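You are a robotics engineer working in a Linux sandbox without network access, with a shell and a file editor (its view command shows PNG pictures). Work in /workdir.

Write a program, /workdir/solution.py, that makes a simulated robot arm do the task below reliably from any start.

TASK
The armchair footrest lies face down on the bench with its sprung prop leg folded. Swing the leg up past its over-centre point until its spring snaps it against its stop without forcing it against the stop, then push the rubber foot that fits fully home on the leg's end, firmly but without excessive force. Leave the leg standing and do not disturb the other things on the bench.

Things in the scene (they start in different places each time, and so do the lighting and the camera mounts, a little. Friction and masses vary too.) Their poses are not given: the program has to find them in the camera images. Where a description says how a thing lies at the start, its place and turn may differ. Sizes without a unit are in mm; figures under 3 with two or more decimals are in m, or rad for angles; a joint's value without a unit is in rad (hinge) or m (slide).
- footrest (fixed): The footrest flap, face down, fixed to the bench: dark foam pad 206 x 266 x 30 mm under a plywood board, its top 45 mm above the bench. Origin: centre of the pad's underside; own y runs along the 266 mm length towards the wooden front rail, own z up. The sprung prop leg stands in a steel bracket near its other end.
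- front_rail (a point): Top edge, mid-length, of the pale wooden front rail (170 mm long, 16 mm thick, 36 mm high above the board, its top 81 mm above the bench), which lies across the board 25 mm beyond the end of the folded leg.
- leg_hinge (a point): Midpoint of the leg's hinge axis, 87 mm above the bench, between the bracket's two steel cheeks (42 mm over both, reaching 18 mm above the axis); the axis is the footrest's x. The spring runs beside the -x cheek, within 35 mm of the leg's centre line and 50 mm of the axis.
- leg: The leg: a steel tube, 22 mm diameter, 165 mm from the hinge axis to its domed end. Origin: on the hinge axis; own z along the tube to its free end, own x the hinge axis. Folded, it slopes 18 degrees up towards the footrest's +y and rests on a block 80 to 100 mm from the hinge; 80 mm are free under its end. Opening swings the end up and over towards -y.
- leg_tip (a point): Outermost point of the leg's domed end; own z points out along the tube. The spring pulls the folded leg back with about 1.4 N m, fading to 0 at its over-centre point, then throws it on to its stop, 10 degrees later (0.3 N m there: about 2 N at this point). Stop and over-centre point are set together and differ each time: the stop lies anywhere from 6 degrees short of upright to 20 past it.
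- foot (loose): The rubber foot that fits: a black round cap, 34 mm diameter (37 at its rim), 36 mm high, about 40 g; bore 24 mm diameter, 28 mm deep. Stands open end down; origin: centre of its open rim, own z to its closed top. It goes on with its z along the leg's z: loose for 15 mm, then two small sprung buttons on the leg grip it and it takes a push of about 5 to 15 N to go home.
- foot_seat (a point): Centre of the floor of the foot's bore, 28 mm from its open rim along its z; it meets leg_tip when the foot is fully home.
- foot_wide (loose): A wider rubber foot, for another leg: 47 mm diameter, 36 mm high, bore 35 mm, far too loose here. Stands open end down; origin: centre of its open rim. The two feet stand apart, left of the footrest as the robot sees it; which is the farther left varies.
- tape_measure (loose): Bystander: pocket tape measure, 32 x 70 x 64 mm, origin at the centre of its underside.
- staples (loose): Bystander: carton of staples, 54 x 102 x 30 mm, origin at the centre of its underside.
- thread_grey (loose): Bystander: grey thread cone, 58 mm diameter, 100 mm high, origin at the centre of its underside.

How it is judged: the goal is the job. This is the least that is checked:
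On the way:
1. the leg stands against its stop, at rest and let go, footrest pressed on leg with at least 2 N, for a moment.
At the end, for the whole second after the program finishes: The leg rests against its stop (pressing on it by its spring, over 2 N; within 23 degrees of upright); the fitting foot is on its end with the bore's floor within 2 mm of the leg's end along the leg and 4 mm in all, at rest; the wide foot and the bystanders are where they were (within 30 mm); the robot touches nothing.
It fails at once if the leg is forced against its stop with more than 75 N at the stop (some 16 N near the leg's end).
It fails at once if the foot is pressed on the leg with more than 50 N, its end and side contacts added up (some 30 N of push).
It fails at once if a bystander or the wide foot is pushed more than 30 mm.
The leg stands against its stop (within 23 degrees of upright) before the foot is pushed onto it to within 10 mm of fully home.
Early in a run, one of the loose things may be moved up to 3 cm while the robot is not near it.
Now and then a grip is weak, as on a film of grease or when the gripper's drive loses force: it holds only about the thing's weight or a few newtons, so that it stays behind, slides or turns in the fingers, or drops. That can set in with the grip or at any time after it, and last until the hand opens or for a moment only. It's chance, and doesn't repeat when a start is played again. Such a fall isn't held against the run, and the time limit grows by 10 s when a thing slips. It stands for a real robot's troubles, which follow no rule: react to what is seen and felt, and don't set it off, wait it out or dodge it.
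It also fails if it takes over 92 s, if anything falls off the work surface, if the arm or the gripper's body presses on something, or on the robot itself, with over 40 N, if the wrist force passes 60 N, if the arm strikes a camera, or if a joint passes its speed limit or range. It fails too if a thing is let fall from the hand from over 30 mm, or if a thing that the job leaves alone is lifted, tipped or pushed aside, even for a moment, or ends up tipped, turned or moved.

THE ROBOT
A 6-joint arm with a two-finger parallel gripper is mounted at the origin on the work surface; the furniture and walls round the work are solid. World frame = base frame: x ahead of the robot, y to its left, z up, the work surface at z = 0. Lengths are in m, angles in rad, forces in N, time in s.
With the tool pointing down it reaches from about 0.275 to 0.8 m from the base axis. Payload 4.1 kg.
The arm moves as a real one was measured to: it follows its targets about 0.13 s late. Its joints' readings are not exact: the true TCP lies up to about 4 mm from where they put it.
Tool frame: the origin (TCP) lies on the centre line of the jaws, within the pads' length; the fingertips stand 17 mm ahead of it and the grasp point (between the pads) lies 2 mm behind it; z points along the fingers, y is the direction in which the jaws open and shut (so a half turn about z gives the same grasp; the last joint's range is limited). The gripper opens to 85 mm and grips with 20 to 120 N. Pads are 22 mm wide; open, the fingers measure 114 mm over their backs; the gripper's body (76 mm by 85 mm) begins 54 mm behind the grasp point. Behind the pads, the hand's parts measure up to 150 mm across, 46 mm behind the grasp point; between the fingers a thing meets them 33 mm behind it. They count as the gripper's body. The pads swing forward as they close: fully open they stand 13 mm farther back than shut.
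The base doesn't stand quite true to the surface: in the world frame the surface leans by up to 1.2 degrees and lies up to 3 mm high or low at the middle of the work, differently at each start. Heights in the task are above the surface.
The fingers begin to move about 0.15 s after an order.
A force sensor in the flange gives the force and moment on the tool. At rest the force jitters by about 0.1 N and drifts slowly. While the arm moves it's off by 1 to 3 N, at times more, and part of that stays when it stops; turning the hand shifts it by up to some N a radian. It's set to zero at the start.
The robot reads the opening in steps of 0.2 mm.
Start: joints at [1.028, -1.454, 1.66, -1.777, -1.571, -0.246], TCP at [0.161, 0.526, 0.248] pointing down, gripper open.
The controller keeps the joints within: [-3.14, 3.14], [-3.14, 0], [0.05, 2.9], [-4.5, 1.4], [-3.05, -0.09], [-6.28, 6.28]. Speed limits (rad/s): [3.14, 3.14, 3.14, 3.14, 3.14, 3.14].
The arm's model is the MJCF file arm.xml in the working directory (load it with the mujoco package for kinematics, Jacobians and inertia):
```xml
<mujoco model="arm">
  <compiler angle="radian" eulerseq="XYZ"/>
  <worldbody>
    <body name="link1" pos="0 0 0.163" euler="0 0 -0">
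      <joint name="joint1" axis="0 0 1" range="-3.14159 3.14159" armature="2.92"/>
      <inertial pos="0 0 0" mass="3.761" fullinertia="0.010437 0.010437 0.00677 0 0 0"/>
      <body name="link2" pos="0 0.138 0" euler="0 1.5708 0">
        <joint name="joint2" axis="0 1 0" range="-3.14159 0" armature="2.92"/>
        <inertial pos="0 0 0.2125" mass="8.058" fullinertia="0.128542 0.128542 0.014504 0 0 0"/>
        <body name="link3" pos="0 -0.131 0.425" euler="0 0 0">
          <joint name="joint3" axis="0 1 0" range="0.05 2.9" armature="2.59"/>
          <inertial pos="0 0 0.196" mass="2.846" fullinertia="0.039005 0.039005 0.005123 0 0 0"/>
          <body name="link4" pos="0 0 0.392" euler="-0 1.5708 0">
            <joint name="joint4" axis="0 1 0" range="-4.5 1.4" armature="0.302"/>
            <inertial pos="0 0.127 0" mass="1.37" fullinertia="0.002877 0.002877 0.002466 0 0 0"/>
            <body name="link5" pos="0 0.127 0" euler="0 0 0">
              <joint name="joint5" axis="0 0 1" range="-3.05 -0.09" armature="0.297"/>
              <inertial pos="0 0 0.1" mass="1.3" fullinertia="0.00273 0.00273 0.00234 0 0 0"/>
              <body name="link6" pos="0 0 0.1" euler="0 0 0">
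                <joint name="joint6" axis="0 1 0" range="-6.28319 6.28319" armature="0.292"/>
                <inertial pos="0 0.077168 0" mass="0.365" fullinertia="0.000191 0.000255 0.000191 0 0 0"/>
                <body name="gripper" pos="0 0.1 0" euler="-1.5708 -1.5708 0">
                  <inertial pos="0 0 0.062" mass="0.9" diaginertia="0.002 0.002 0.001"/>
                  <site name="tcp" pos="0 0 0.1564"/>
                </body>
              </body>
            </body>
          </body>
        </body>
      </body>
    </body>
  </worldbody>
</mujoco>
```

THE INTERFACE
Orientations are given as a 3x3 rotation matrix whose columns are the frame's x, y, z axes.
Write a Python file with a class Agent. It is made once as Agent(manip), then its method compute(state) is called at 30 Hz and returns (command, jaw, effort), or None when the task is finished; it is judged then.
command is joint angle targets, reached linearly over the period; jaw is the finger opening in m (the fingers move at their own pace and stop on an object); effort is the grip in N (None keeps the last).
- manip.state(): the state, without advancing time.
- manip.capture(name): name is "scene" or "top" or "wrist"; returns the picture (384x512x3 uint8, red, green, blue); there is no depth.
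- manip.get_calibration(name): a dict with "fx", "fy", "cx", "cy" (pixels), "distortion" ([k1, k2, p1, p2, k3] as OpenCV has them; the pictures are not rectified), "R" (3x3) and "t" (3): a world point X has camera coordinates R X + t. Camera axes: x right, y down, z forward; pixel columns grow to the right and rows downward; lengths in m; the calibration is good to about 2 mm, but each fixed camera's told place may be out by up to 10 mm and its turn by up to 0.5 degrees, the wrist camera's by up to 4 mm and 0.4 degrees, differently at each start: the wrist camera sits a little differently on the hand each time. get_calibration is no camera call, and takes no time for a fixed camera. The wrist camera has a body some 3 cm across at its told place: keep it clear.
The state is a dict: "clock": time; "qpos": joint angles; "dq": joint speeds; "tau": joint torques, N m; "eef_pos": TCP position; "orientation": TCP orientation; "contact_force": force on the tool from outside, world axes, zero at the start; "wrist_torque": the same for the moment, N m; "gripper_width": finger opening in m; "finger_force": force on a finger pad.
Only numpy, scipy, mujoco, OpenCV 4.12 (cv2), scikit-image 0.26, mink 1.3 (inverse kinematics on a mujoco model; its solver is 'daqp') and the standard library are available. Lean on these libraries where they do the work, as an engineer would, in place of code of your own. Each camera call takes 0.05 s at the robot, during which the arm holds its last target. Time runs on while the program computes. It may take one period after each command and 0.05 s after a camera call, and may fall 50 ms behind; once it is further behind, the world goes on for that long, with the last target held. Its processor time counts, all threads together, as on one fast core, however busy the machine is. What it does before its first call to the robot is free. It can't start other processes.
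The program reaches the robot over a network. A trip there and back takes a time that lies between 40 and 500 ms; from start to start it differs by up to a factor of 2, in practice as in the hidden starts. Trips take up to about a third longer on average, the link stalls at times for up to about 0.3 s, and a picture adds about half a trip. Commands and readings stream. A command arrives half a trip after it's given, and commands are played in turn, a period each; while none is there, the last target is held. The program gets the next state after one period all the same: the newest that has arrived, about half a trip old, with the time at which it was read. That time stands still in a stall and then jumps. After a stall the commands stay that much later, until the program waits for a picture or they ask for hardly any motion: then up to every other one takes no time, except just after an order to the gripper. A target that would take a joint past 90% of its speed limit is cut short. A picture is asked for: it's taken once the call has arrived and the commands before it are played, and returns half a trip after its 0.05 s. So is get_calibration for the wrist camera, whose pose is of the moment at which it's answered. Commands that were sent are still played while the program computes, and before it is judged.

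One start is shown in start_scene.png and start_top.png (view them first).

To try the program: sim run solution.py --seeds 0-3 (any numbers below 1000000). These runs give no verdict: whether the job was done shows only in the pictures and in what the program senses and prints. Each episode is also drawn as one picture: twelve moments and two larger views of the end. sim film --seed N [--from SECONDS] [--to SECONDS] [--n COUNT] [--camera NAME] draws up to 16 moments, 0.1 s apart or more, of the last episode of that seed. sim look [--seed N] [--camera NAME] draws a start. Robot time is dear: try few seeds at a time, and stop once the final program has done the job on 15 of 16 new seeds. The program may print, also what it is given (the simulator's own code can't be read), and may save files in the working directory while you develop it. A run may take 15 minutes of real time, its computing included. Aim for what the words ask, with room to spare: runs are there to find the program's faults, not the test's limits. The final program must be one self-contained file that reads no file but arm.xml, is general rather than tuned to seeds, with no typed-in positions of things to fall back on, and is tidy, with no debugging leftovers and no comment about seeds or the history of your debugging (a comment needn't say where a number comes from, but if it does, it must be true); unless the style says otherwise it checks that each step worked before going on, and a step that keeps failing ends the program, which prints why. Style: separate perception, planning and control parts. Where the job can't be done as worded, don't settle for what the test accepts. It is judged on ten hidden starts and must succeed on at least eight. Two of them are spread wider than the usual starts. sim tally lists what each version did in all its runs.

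View /workdir/start_scene.png

View /workdir/start_top.png

```bash
cd /workdir; ls -la; sim --help; nproc; python3 --version
```

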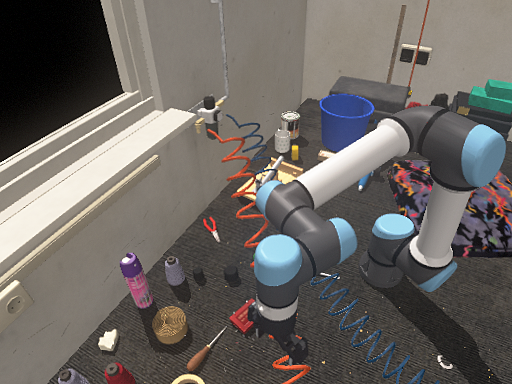

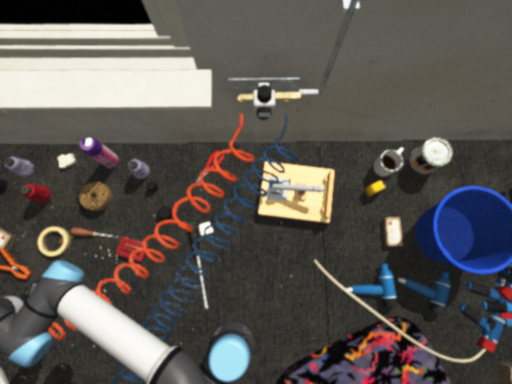

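```text
total 636
drwxr-xr-x  3 agent agent   4096 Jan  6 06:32 .
drwxr-xr-x 23 root  root    4096 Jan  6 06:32 ..
-rw-r--r--  1 agent agent   1908 Jan  1  1970 arm.xml
drwxr-xr-x  2 agent agent   4096 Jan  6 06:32 pics
-rw-r--r--  1 agent agent 338808 Jan  1  1970 start_scene.png
-rw-r--r--  1 agent agent 294554 Jan  1  1970 start_top.png
usage: sim [-h] {run,look,film,tally} ...

positional arguments:
  {run,look,film,tally}

options:
  -h, --help            show this help message and exit
4
Python 3.13.15
```

```bash
cd /workdir; sim run --help; sim look --help; sim film --help; sim tally --help; ls pics; for s in 0 1 2 3; do sim look --seed $s; done; sim look --seed 0 --camera wrist
```

```text
usage: sim run [-h] [--seeds SEEDS] [--film] program

positional arguments:
  program

options:
  -h, --help     show this help message and exit
  --seeds SEEDS
  --film
usage: sim look [-h] [--seed SEED] [--camera CAMERA]

options:
  -h, --help       show this help message and exit
  --seed SEED
  --camera CAMERA
usage: sim film [-h] [--seed SEED] [--from START] [--to STOP] [--n N]
                [--camera CAMERA]

options:
  -h, --help       show this help message and exit
  --seed SEED
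  --from START
  --to STOP
  --n N
  --camera CAMERA
usage: sim tally [-h] [program]

positional arguments:
  program

options:
  -h, --help  show this help message and exit
picture: /workdir/pics/look_1.png
picture: /workdir/pics/look_2.png
picture: /workdir/pics/look_3.png
picture: /workdir/pics/look_4.png
picture: /workdir/pics/look_5.png
```

View /workdir/pics/look_1.png

View /workdir/pics/look_2.png

View /workdir/pics/look_3.png

View /workdir/pics/look_5.png

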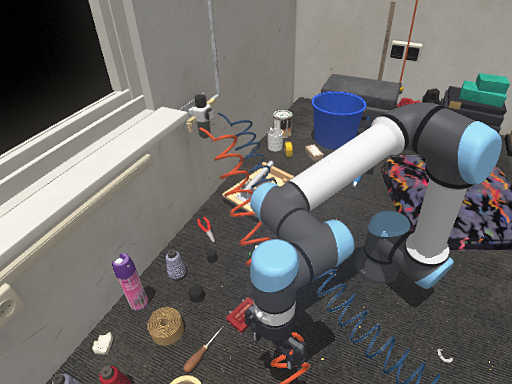

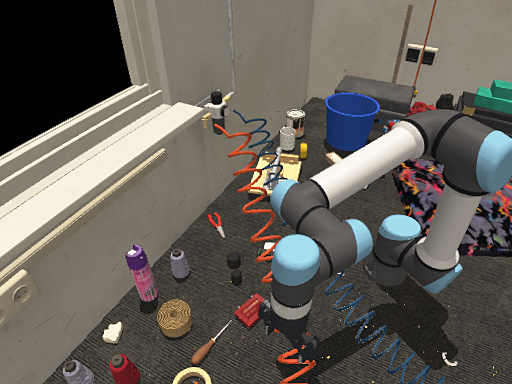

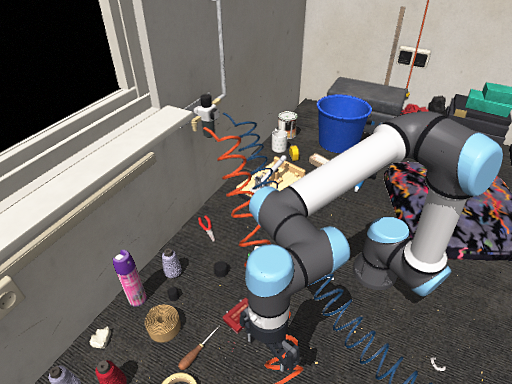

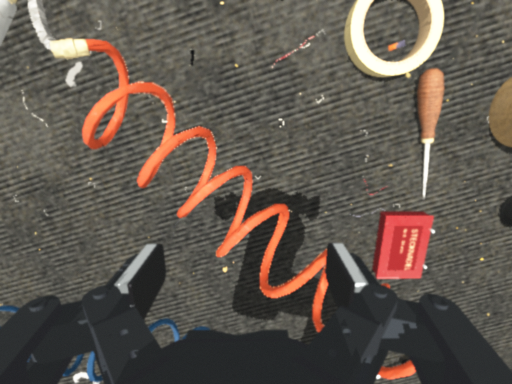

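```bash
mkdir -p /workdir/dev /workdir/data; cd /workdir; cat > dev/probe0.py <<'E'
import numpy as np, cv2, pickle, time, os
class Agent:
    def __init__(s, m):
        s.m=m; s.n=0
    def compute(s, st):
        if s.n==0:
            print(st)
            d={'st':st}
            for c in ['scene','top','wrist']:
                t0=s.m.state()['clock']
                im=s.m.capture(c); t1=s.m.state()['clock']; cal=s.m.get_calibration(c); t2=s.m.state()['clock']
                print(c,cal,-np.array(cal['R']).T@cal['t'],t0,t1,t2)
                d[c]=(im,cal)
            pickle.dump(d,open('data/p0_%d.pkl'%int(time.time()*10),'wb'))
        s.n+=1
        if s.n>5: return None
        return st['qpos'],0.085,None
E
sim run dev/probe0.py --seeds 0-1; ls data; cat arm.xml | head -5
```

```text
seed 0: ran (1.97 s)
  peaks (forces smoothed over 0.04 s; joint_speed as a share of its limit): {'wrist_N': 0.02, 'joint_speed': 0.0}
  printed:
    {'clock': 0.0, 'qpos': array([ 1.027896, -1.4535  ,  1.660008, -1.777296, -1.5708  , -0.24612 ]), 'dq': array([ 1.75855950e-03, -9.58803458e-04, -3.67450146e-03, -1.42964890e-03,
           -2.96177123e-03,  6.15978518e-05]), 'tau': array([-1.86730129e-02, -2.83108118e+01, -2.26293441e+01, -2.51510011e+00,
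           -8.07977794e-04,  5.66509629e-03]), 'eef_pos': array([0.16083698, 0.52593617, 0.24830186]), 'orientation': array([[ 2.92442809e-01,  9.56283014e-01, -1.15675163e-06],
           [ 9.56283014e-01, -2.92442809e-01, -9.02717423e-06],
           [-8.97081708e-06,  1.53375025e-06, -1.00000000e+00]]), 'contact_force': array([0., 0., 0.]), 'wrist_torque': array([-4.47992614e-05, -6.30339920e-04,  3.81299173e-04]), 'finger_force': 0.0, 'gripper_width': 0.085444}
    scene {'fx': 351.82633087713117, 'fy': 351.82633087713117, 'cx': 260.761309168187, 'cy': 191.13418735893399, 'distortion': array([-0.07938177,  0.        ,  0.        ,  0.        ,  0.        ]), 'R': array([[-0.90801593, -0.41831727, -0.02275372],
           [-0.25371444,  0.59231802, -0.76471455],
           [ 0.33337074, -0.68860005, -0.64396733]]), 't': array([0.39174442, 0.25822942, 1.21322418])} [0.01677325 0.84634574 0.98766217] 0.0 0.1083 0.1083
    top {'fx': 386.2333980289919, 'fy': 386.2333980289919, 'cx': 256.3738812808939, 'cy': 189.72849613527745, 'distortion': array([0.02669763, 0.        , 0.        , 0.        , 0.        ]), 'R': array([[-2.35748672e-04, -9.99957742e-01, -9.19015716e-03],
           [-9.86780322e-01,  1.72201037e-03, -1.62054404e-01],
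           [ 1.62063382e-01,  9.03046214e-03, -9.86739029e-01]]), 't': array([-0.06959115,  0.52632992,  1.33989381])} [ 0.30220788 -0.08259442  1.40678004] 0.1083 0.2583 0.2583
    wrist {'fx': 273.3720451559259, 'fy': 273.3720451559259, 'cx': 257.4443730549443, 'cy': 191.4736798986588, 'distortion': array([-0.02077252,  0.        ,  0.        ,  0.        ,  0.        ]), 'R': array([[ 9.56307254e-01, -2.92363172e-01, -4.61232883e-04],
           [-2.79765614e-01, -9.15557021e-01,  2.88940380e-01],
           [-8.48978109e-02, -2.76186744e-01, -9.57346982e-01]]), 't': array([-0.00828188,  0.48891802,  0.53823976])} [0.19039785 0.5938657  0.37401023] 0.2583 0.3917 0.45
seed 1: ran (2.14 s)
  peaks (forces smoothed over 0.04 s; joint_speed as a share of its limit): {'wrist_N': 0.02, 'joint_speed': 0.0}
  printed:
    {'clock': 0.0, 'qpos': array([ 1.027896, -1.4535  ,  1.659996, -1.777308, -1.5708  , -0.246096]), 'dq': array([-0.00036123,  0.0004251 , -0.00313998,  0.00026556,  0.0034755 ,
            0.00302819]), 'tau': array([-5.33241708e-01, -2.75922297e+01, -2.27299211e+01, -2.54348117e+00,
            2.67922223e-03,  1.33533327e-02]), 'eef_pos': array([0.16084065, 0.52594227, 0.24830886]), 'orientation': array([[ 2.92465760e-01,  9.56275995e-01,  1.12421634e-05],
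           [ 9.56275995e-01, -2.92465760e-01,  1.15219597e-05],
           [ 1.43061213e-05,  7.38083234e-06, -1.00000000e+00]]), 'contact_force': array([0., 0., 0.]), 'wrist_torque': array([0.007306  , 0.00487038, 0.00275298]), 'finger_force': 0.0, 'gripper_width': 0.085444}
    scene {'fx': 351.82633087713117, 'fy': 351.82633087713117, 'cx': 260.761309168187, 'cy': 191.13418735893399, 'distortion': array([-0.07938177,  0.        ,  0.        ,  0.        ,  0.        ]), 'R': array([[-0.88788523, -0.4599524 ,  0.01017884],
           [-0.3023412 ,  0.56667286, -0.76646701],
           [ 0.34677026, -0.68361222, -0.64220302]]), 't': array([0.43866291, 0.26866319, 1.21177384])} [0.05050314 0.87790333 0.97966121] 0.0 0.1417 0.1417
    top {'fx': 386.2333980289919, 'fy': 386.2333980289919, 'cx': 256.3738812808939, 'cy': 189.72849613527745, 'distortion': array([0.02669763, 0.        , 0.        , 0.        , 0.        ]), 'R': array([[-0.01895498, -0.99981629,  0.00284656],
           [-0.99234315,  0.0184656 , -0.12212326],
           [ 0.12204826, -0.00513961, -0.99251086]]), 't': array([-0.07249497,  0.48951928,  1.34946722])} [ 0.31969683 -0.07458519  1.39934893] 0.1417 0.325 0.325
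    wrist {'fx': 273.3720451559259, 'fy': 273.3720451559259, 'cx': 257.4443730549443, 'cy': 191.4736798986588, 'distortion': array([-0.02077252,  0.        ,  0.        ,  0.        ,  0.        ]), 'R': array([[ 9.56307221e-01, -2.92363278e-01, -4.61244184e-04],
           [-2.79765715e-01, -9.15557001e-01,  2.88940345e-01],
           [-8.48978418e-02, -2.76186698e-01, -9.57346993e-01]]), 't': array([-0.00828232,  0.4889184 ,  0.53823828])} [0.19039832 0.59386547 0.37400873] 0.325 0.5 0.5833
seed 0 drawn, picture: /workdir/pics/film_2_0.png
seed 1 drawn, picture: /workdir/pics/film_2_1.png
2 run
p0_17992172510.pkl
p0_17992172523.pkl
<mujoco model="arm">
  <compiler angle="radian" eulerseq="XYZ"/>
  <worldbody>
    <body name="link1" pos="0 0 0.163" euler="0 0 -0">
      <joint name="joint1" axis="0 0 1" range="-3.14159 3.14159" armature="2.92"/>
```

```bash
cd /workdir; cat > dev/a.py <<'E'
import pickle,glob,cv2,numpy as np
for i,f in enumerate(sorted(glob.glob('data/p0*'))):
    d=pickle.load(open(f,'rb'))
    st=d['st'];im,cal=d['wrist']
    Rt=st['orientation'];print(Rt.T@cal['R'].T, Rt.T@(-cal['R'].T@cal['t']-st['eef_pos']))
    cv2.imwrite(f'pics/t{i}.png',cv2.resize(d['top'][0][:,:,::-1],None,fx=2.5,fy=2.5,interpolation=cv2.INTER_CUBIC))
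    cv2.imwrite(f'pics/s{i}.png',cv2.resize(d['scene'][0][:,:,::-1],None,fx=2.5,fy=2.5,interpolation=cv2.INTER_CUBIC))
E
python3 dev/a.py
```

View /workdir/pics/t0.png

View /workdir/pics/s0.png

View /workdir/pics/film_2_1.png

```text
[[ 8.32485911e-05 -9.57349661e-01 -2.88931858e-01]
 [ 9.99999889e-01  2.13405811e-04 -4.18975600e-04]
 [ 4.62765886e-04 -2.88931792e-01  9.57349573e-01]] [ 0.07360359  0.00840326 -0.12570902]
[[ 1.07126747e-04 -9.57342941e-01 -2.88954118e-01]
 [ 9.99999884e-01  2.37968596e-04 -4.17681612e-04]
 [ 4.68626548e-04 -2.88954039e-01  9.57342856e-01]] [ 0.07359973  0.008401   -0.12569875]
```

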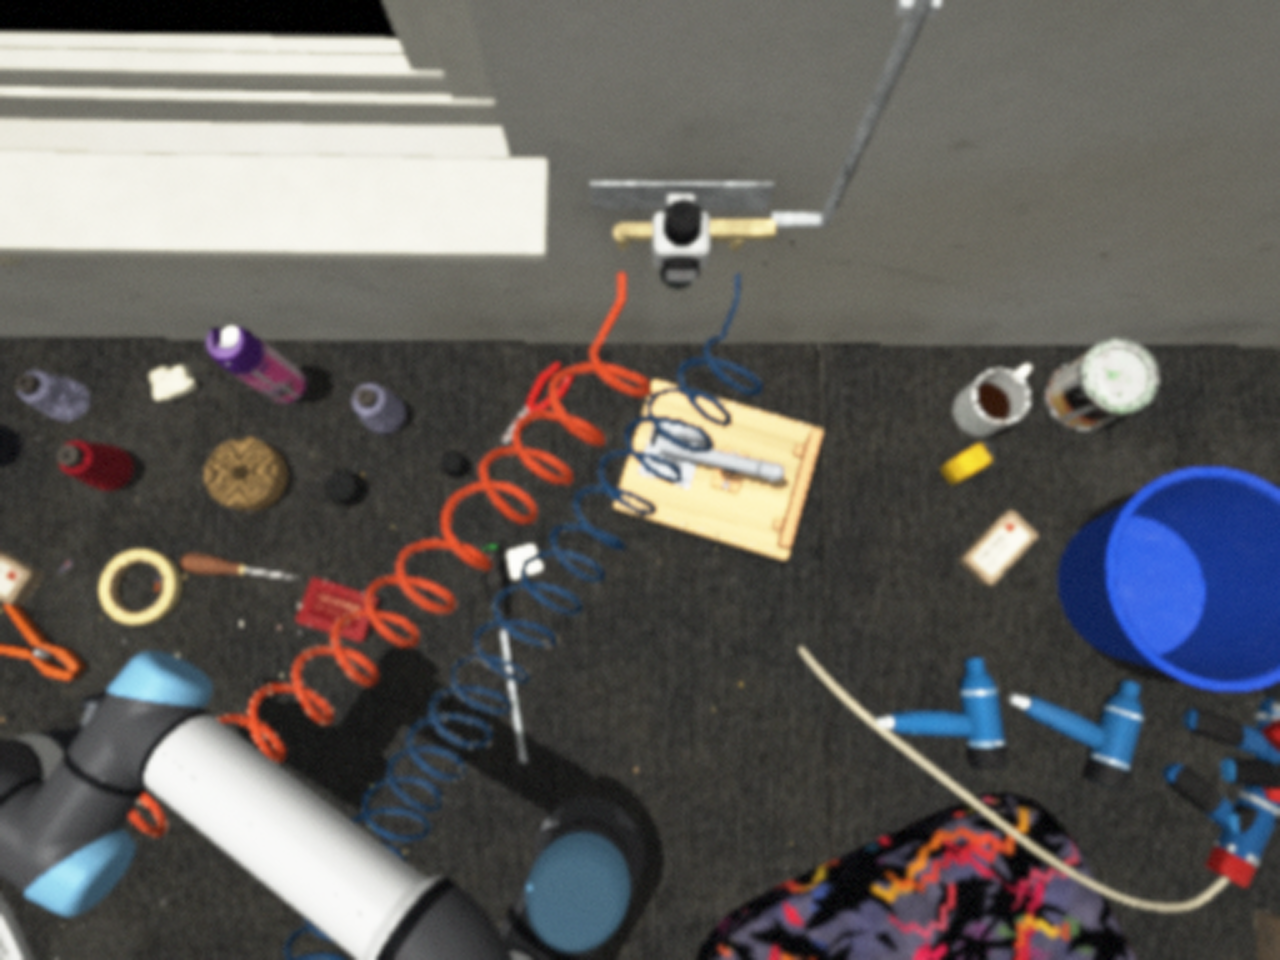

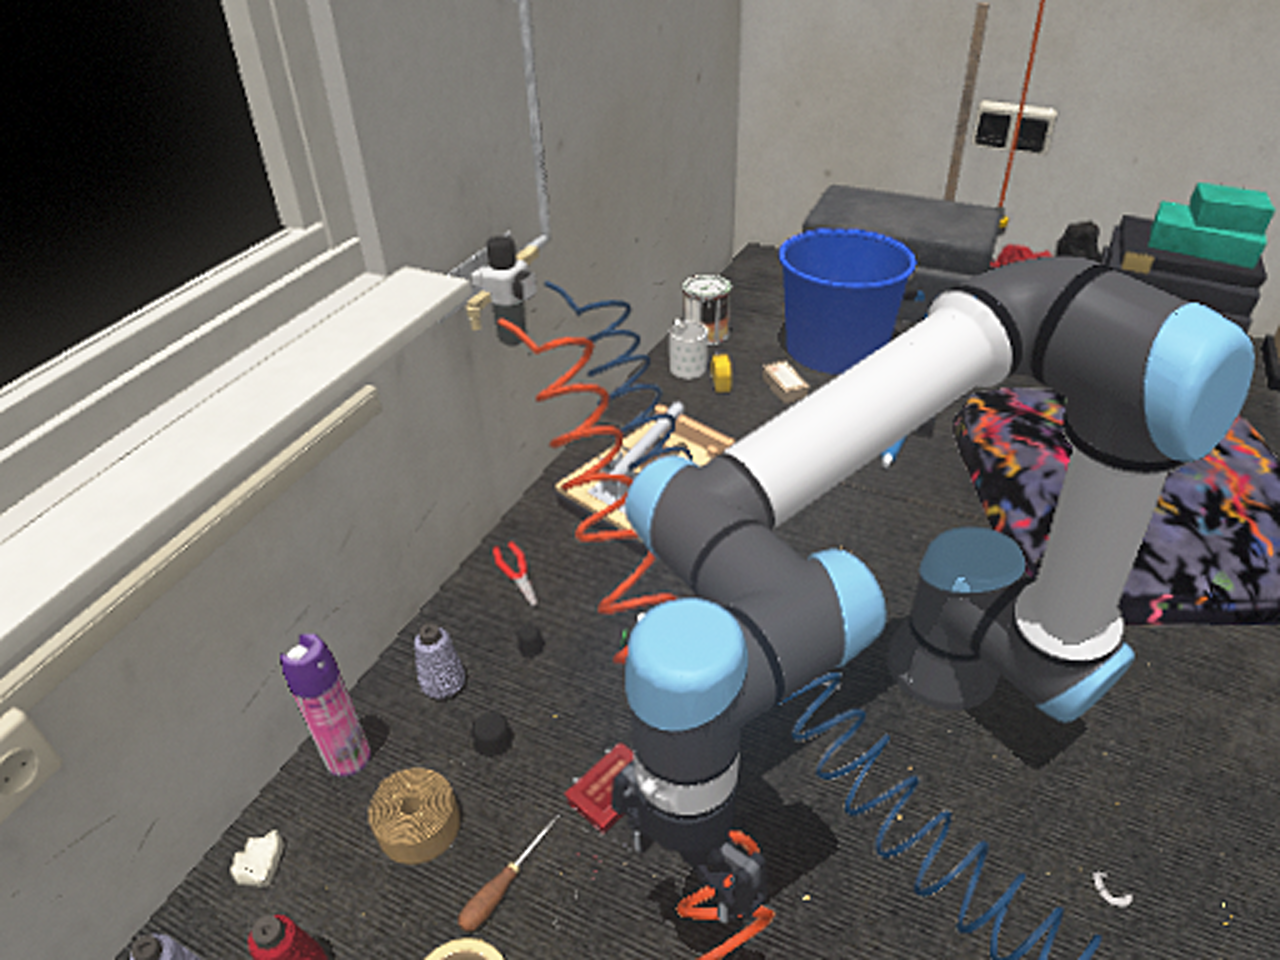

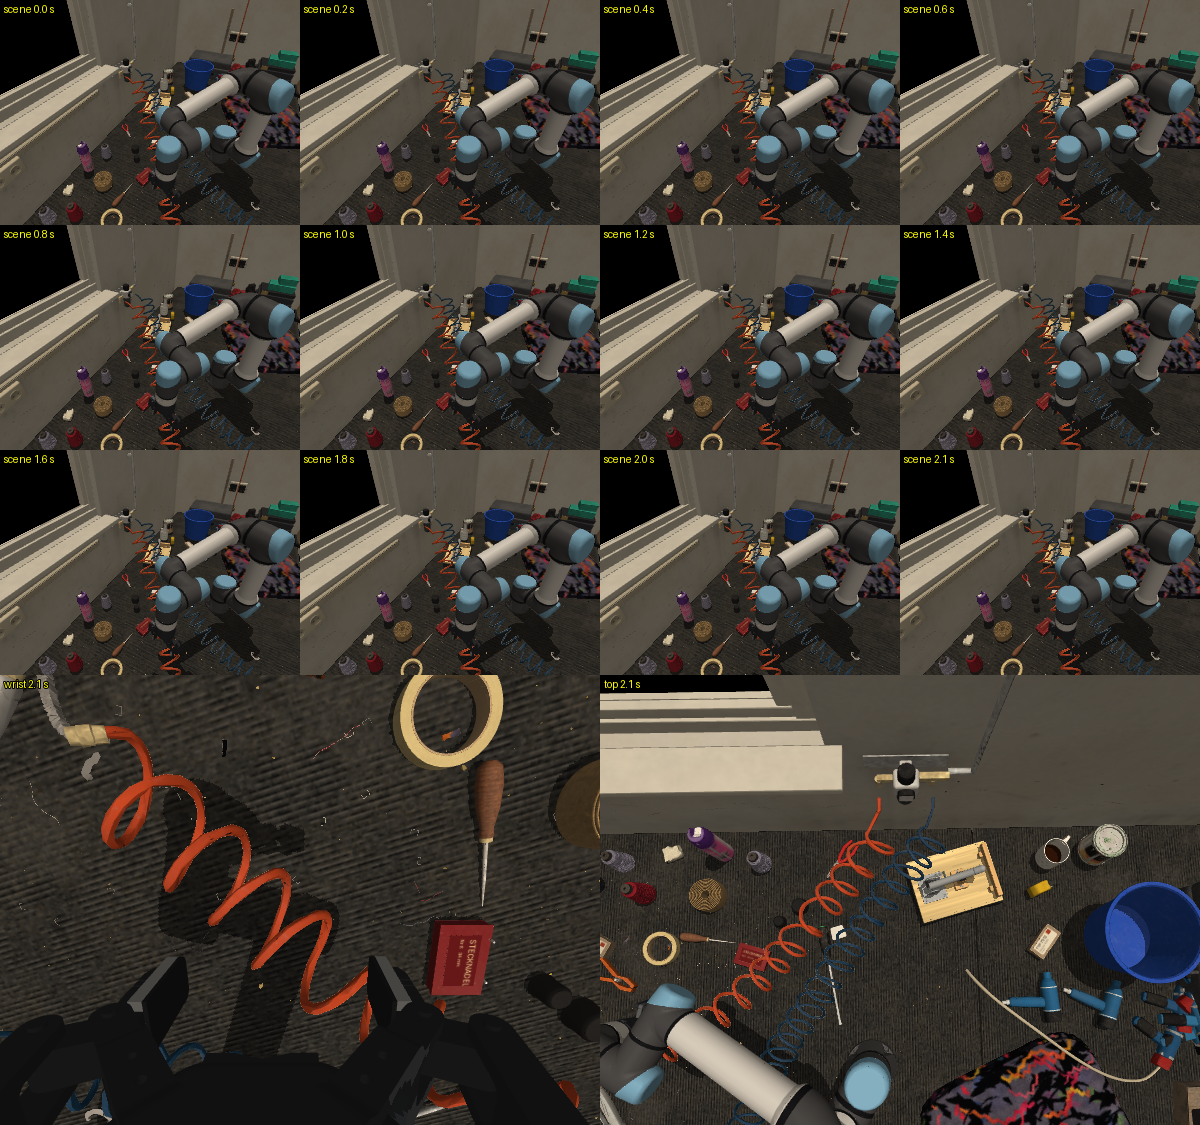

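```bash
cd /workdir; cat > dev/geo.py <<'E'
import numpy as np, cv2
def K(c): return np.array([[c['fx'],0,c['cx']],[0,c['fy'],c['cy']],[0,0,1]])
def ray(c,uv):
    p=cv2.undistortPoints(np.array([[uv]],float),K(c),np.array(c['distortion']))[0,0]
    d=c['R'].T@np.array([p[0],p[1],1]); return -c['R'].T@c['t'], d/np.linalg.norm(d)
def onz(c,uv,z):
    o,d=ray(c,uv); return o+d*(z-o[2])/d[2]
def tri(rs):
    A=sum(np.eye(3)-np.outer(d,d) for o,d in rs); b=sum((np.eye(3)-np.outer(d,d))@o for o,d in rs)
    p=np.linalg.solve(A,b); return p,[np.linalg.norm(np.cross(p-o,d)) for o,d in rs]
E
cat > dev/a.py <<'E'
import pickle,glob,sys;sys.path.insert(0,'dev')
from geo import *
np.set_printoptions(precision=3,suppress=True)
d=pickle.load(open(sorted(glob.glob('data/p0*'))[0],'rb'))
T=d['top'][1];S=d['scene'][1]
f=lambda p:(np.array(p)+.5)/2.5-.5
for n,a,b in [('reg top',(682,218),(500,243)),('red start',(622,272),(500,322)),('blue start',(738,275),(547,285)),('foot',(455,463),(529,637)),('wide',(342,487),(490,727)),('cone',(368,397),(430,633)),('sill',(547,253),(470,285)),('tip',(785,475),(680,405)),('red loop1',(645,388),(590,342)),('red loop2',(602,440),(605,392))]:
    print(n,tri([ray(T,f(a)),ray(S,f(b))]))
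for n,a,z in [('wall',(900,345),0),('c1',(822,430),.045),('c2',(790,558),.045),('c3',(613,510),.045),('c4',(652,380),.045),('tape',(968,462),.05),('white',(523,562),.03),('twine',(245,470),.05),('redbox',(335,610),.02),('pliers',(540,395),0)]:
    print(n,onz(T,f(a),z))
E
python3 dev/a.py; for s in 2 3 4 5 6 7 8 9 10 11 12 13; do sim look --seed $s --camera top; done
```

```text
reg top (array([ 0.724, -0.119,  0.449]), [np.float64(0.008170922920892535), np.float64(0.008170922920892528)])
red start (array([ 0.699, -0.055,  0.36 ]), [np.float64(0.009695334475241778), np.float64(0.009695334475241667)])
blue start (array([ 0.697, -0.186,  0.355]), [np.float64(0.009138302606366501), np.float64(0.009138302606366283)])
foot (array([0.541, 0.199, 0.02 ]), [np.float64(0.007799434872610036), np.float64(0.007799434872610125)])
wide (array([0.504, 0.357, 0.034]), [np.float64(0.008027107144420835), np.float64(0.008027107144420797)])
cone (array([0.618, 0.304, 0.106]), [np.float64(0.00811540367627246), np.float64(0.008115403676272512)])
sill (array([0.682, 0.02 , 0.459]), [np.float64(0.009222400589323132), np.float64(0.009222400589323132)])
tip (array([ 0.506, -0.265,  0.128]), [np.float64(0.006135683607834807), np.float64(0.0061356836078349025)])
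red loop1 (array([ 0.568, -0.08 ,  0.342]), [np.float64(0.009816022637648279), np.float64(0.009816022637648176)])
red loop2 (array([ 0.518, -0.029,  0.301]), [np.float64(0.007717046225888784), np.float64(0.007717046225888938)])
wall [ 0.731 -0.458  0.   ]
c1 [ 0.591 -0.329  0.045]
c2 [ 0.407 -0.279  0.045]
c3 [ 0.476 -0.029  0.045]
c4 [ 0.666 -0.085  0.045]
tape [ 0.543 -0.533  0.05 ]
white [0.403 0.099 0.03 ]
twine [0.533 0.495 0.05 ]
redbox [0.336 0.366 0.02 ]
pliers [0.655 0.083 0.   ]
picture: /workdir/pics/look_6.png
picture: /workdir/pics/look_7.png
picture: /workdir/pics/look_8.png
picture: /workdir/pics/look_9.png
picture: /workdir/pics/look_10.png
picture: /workdir/pics/look_11.png
picture: /workdir/pics/look_12.png
picture: /workdir/pics/look_13.png
picture: /workdir/pics/look_14.png
picture: /workdir/pics/look_15.png
picture: /workdir/pics/look_16.png
picture: /workdir/pics/look_17.png
```

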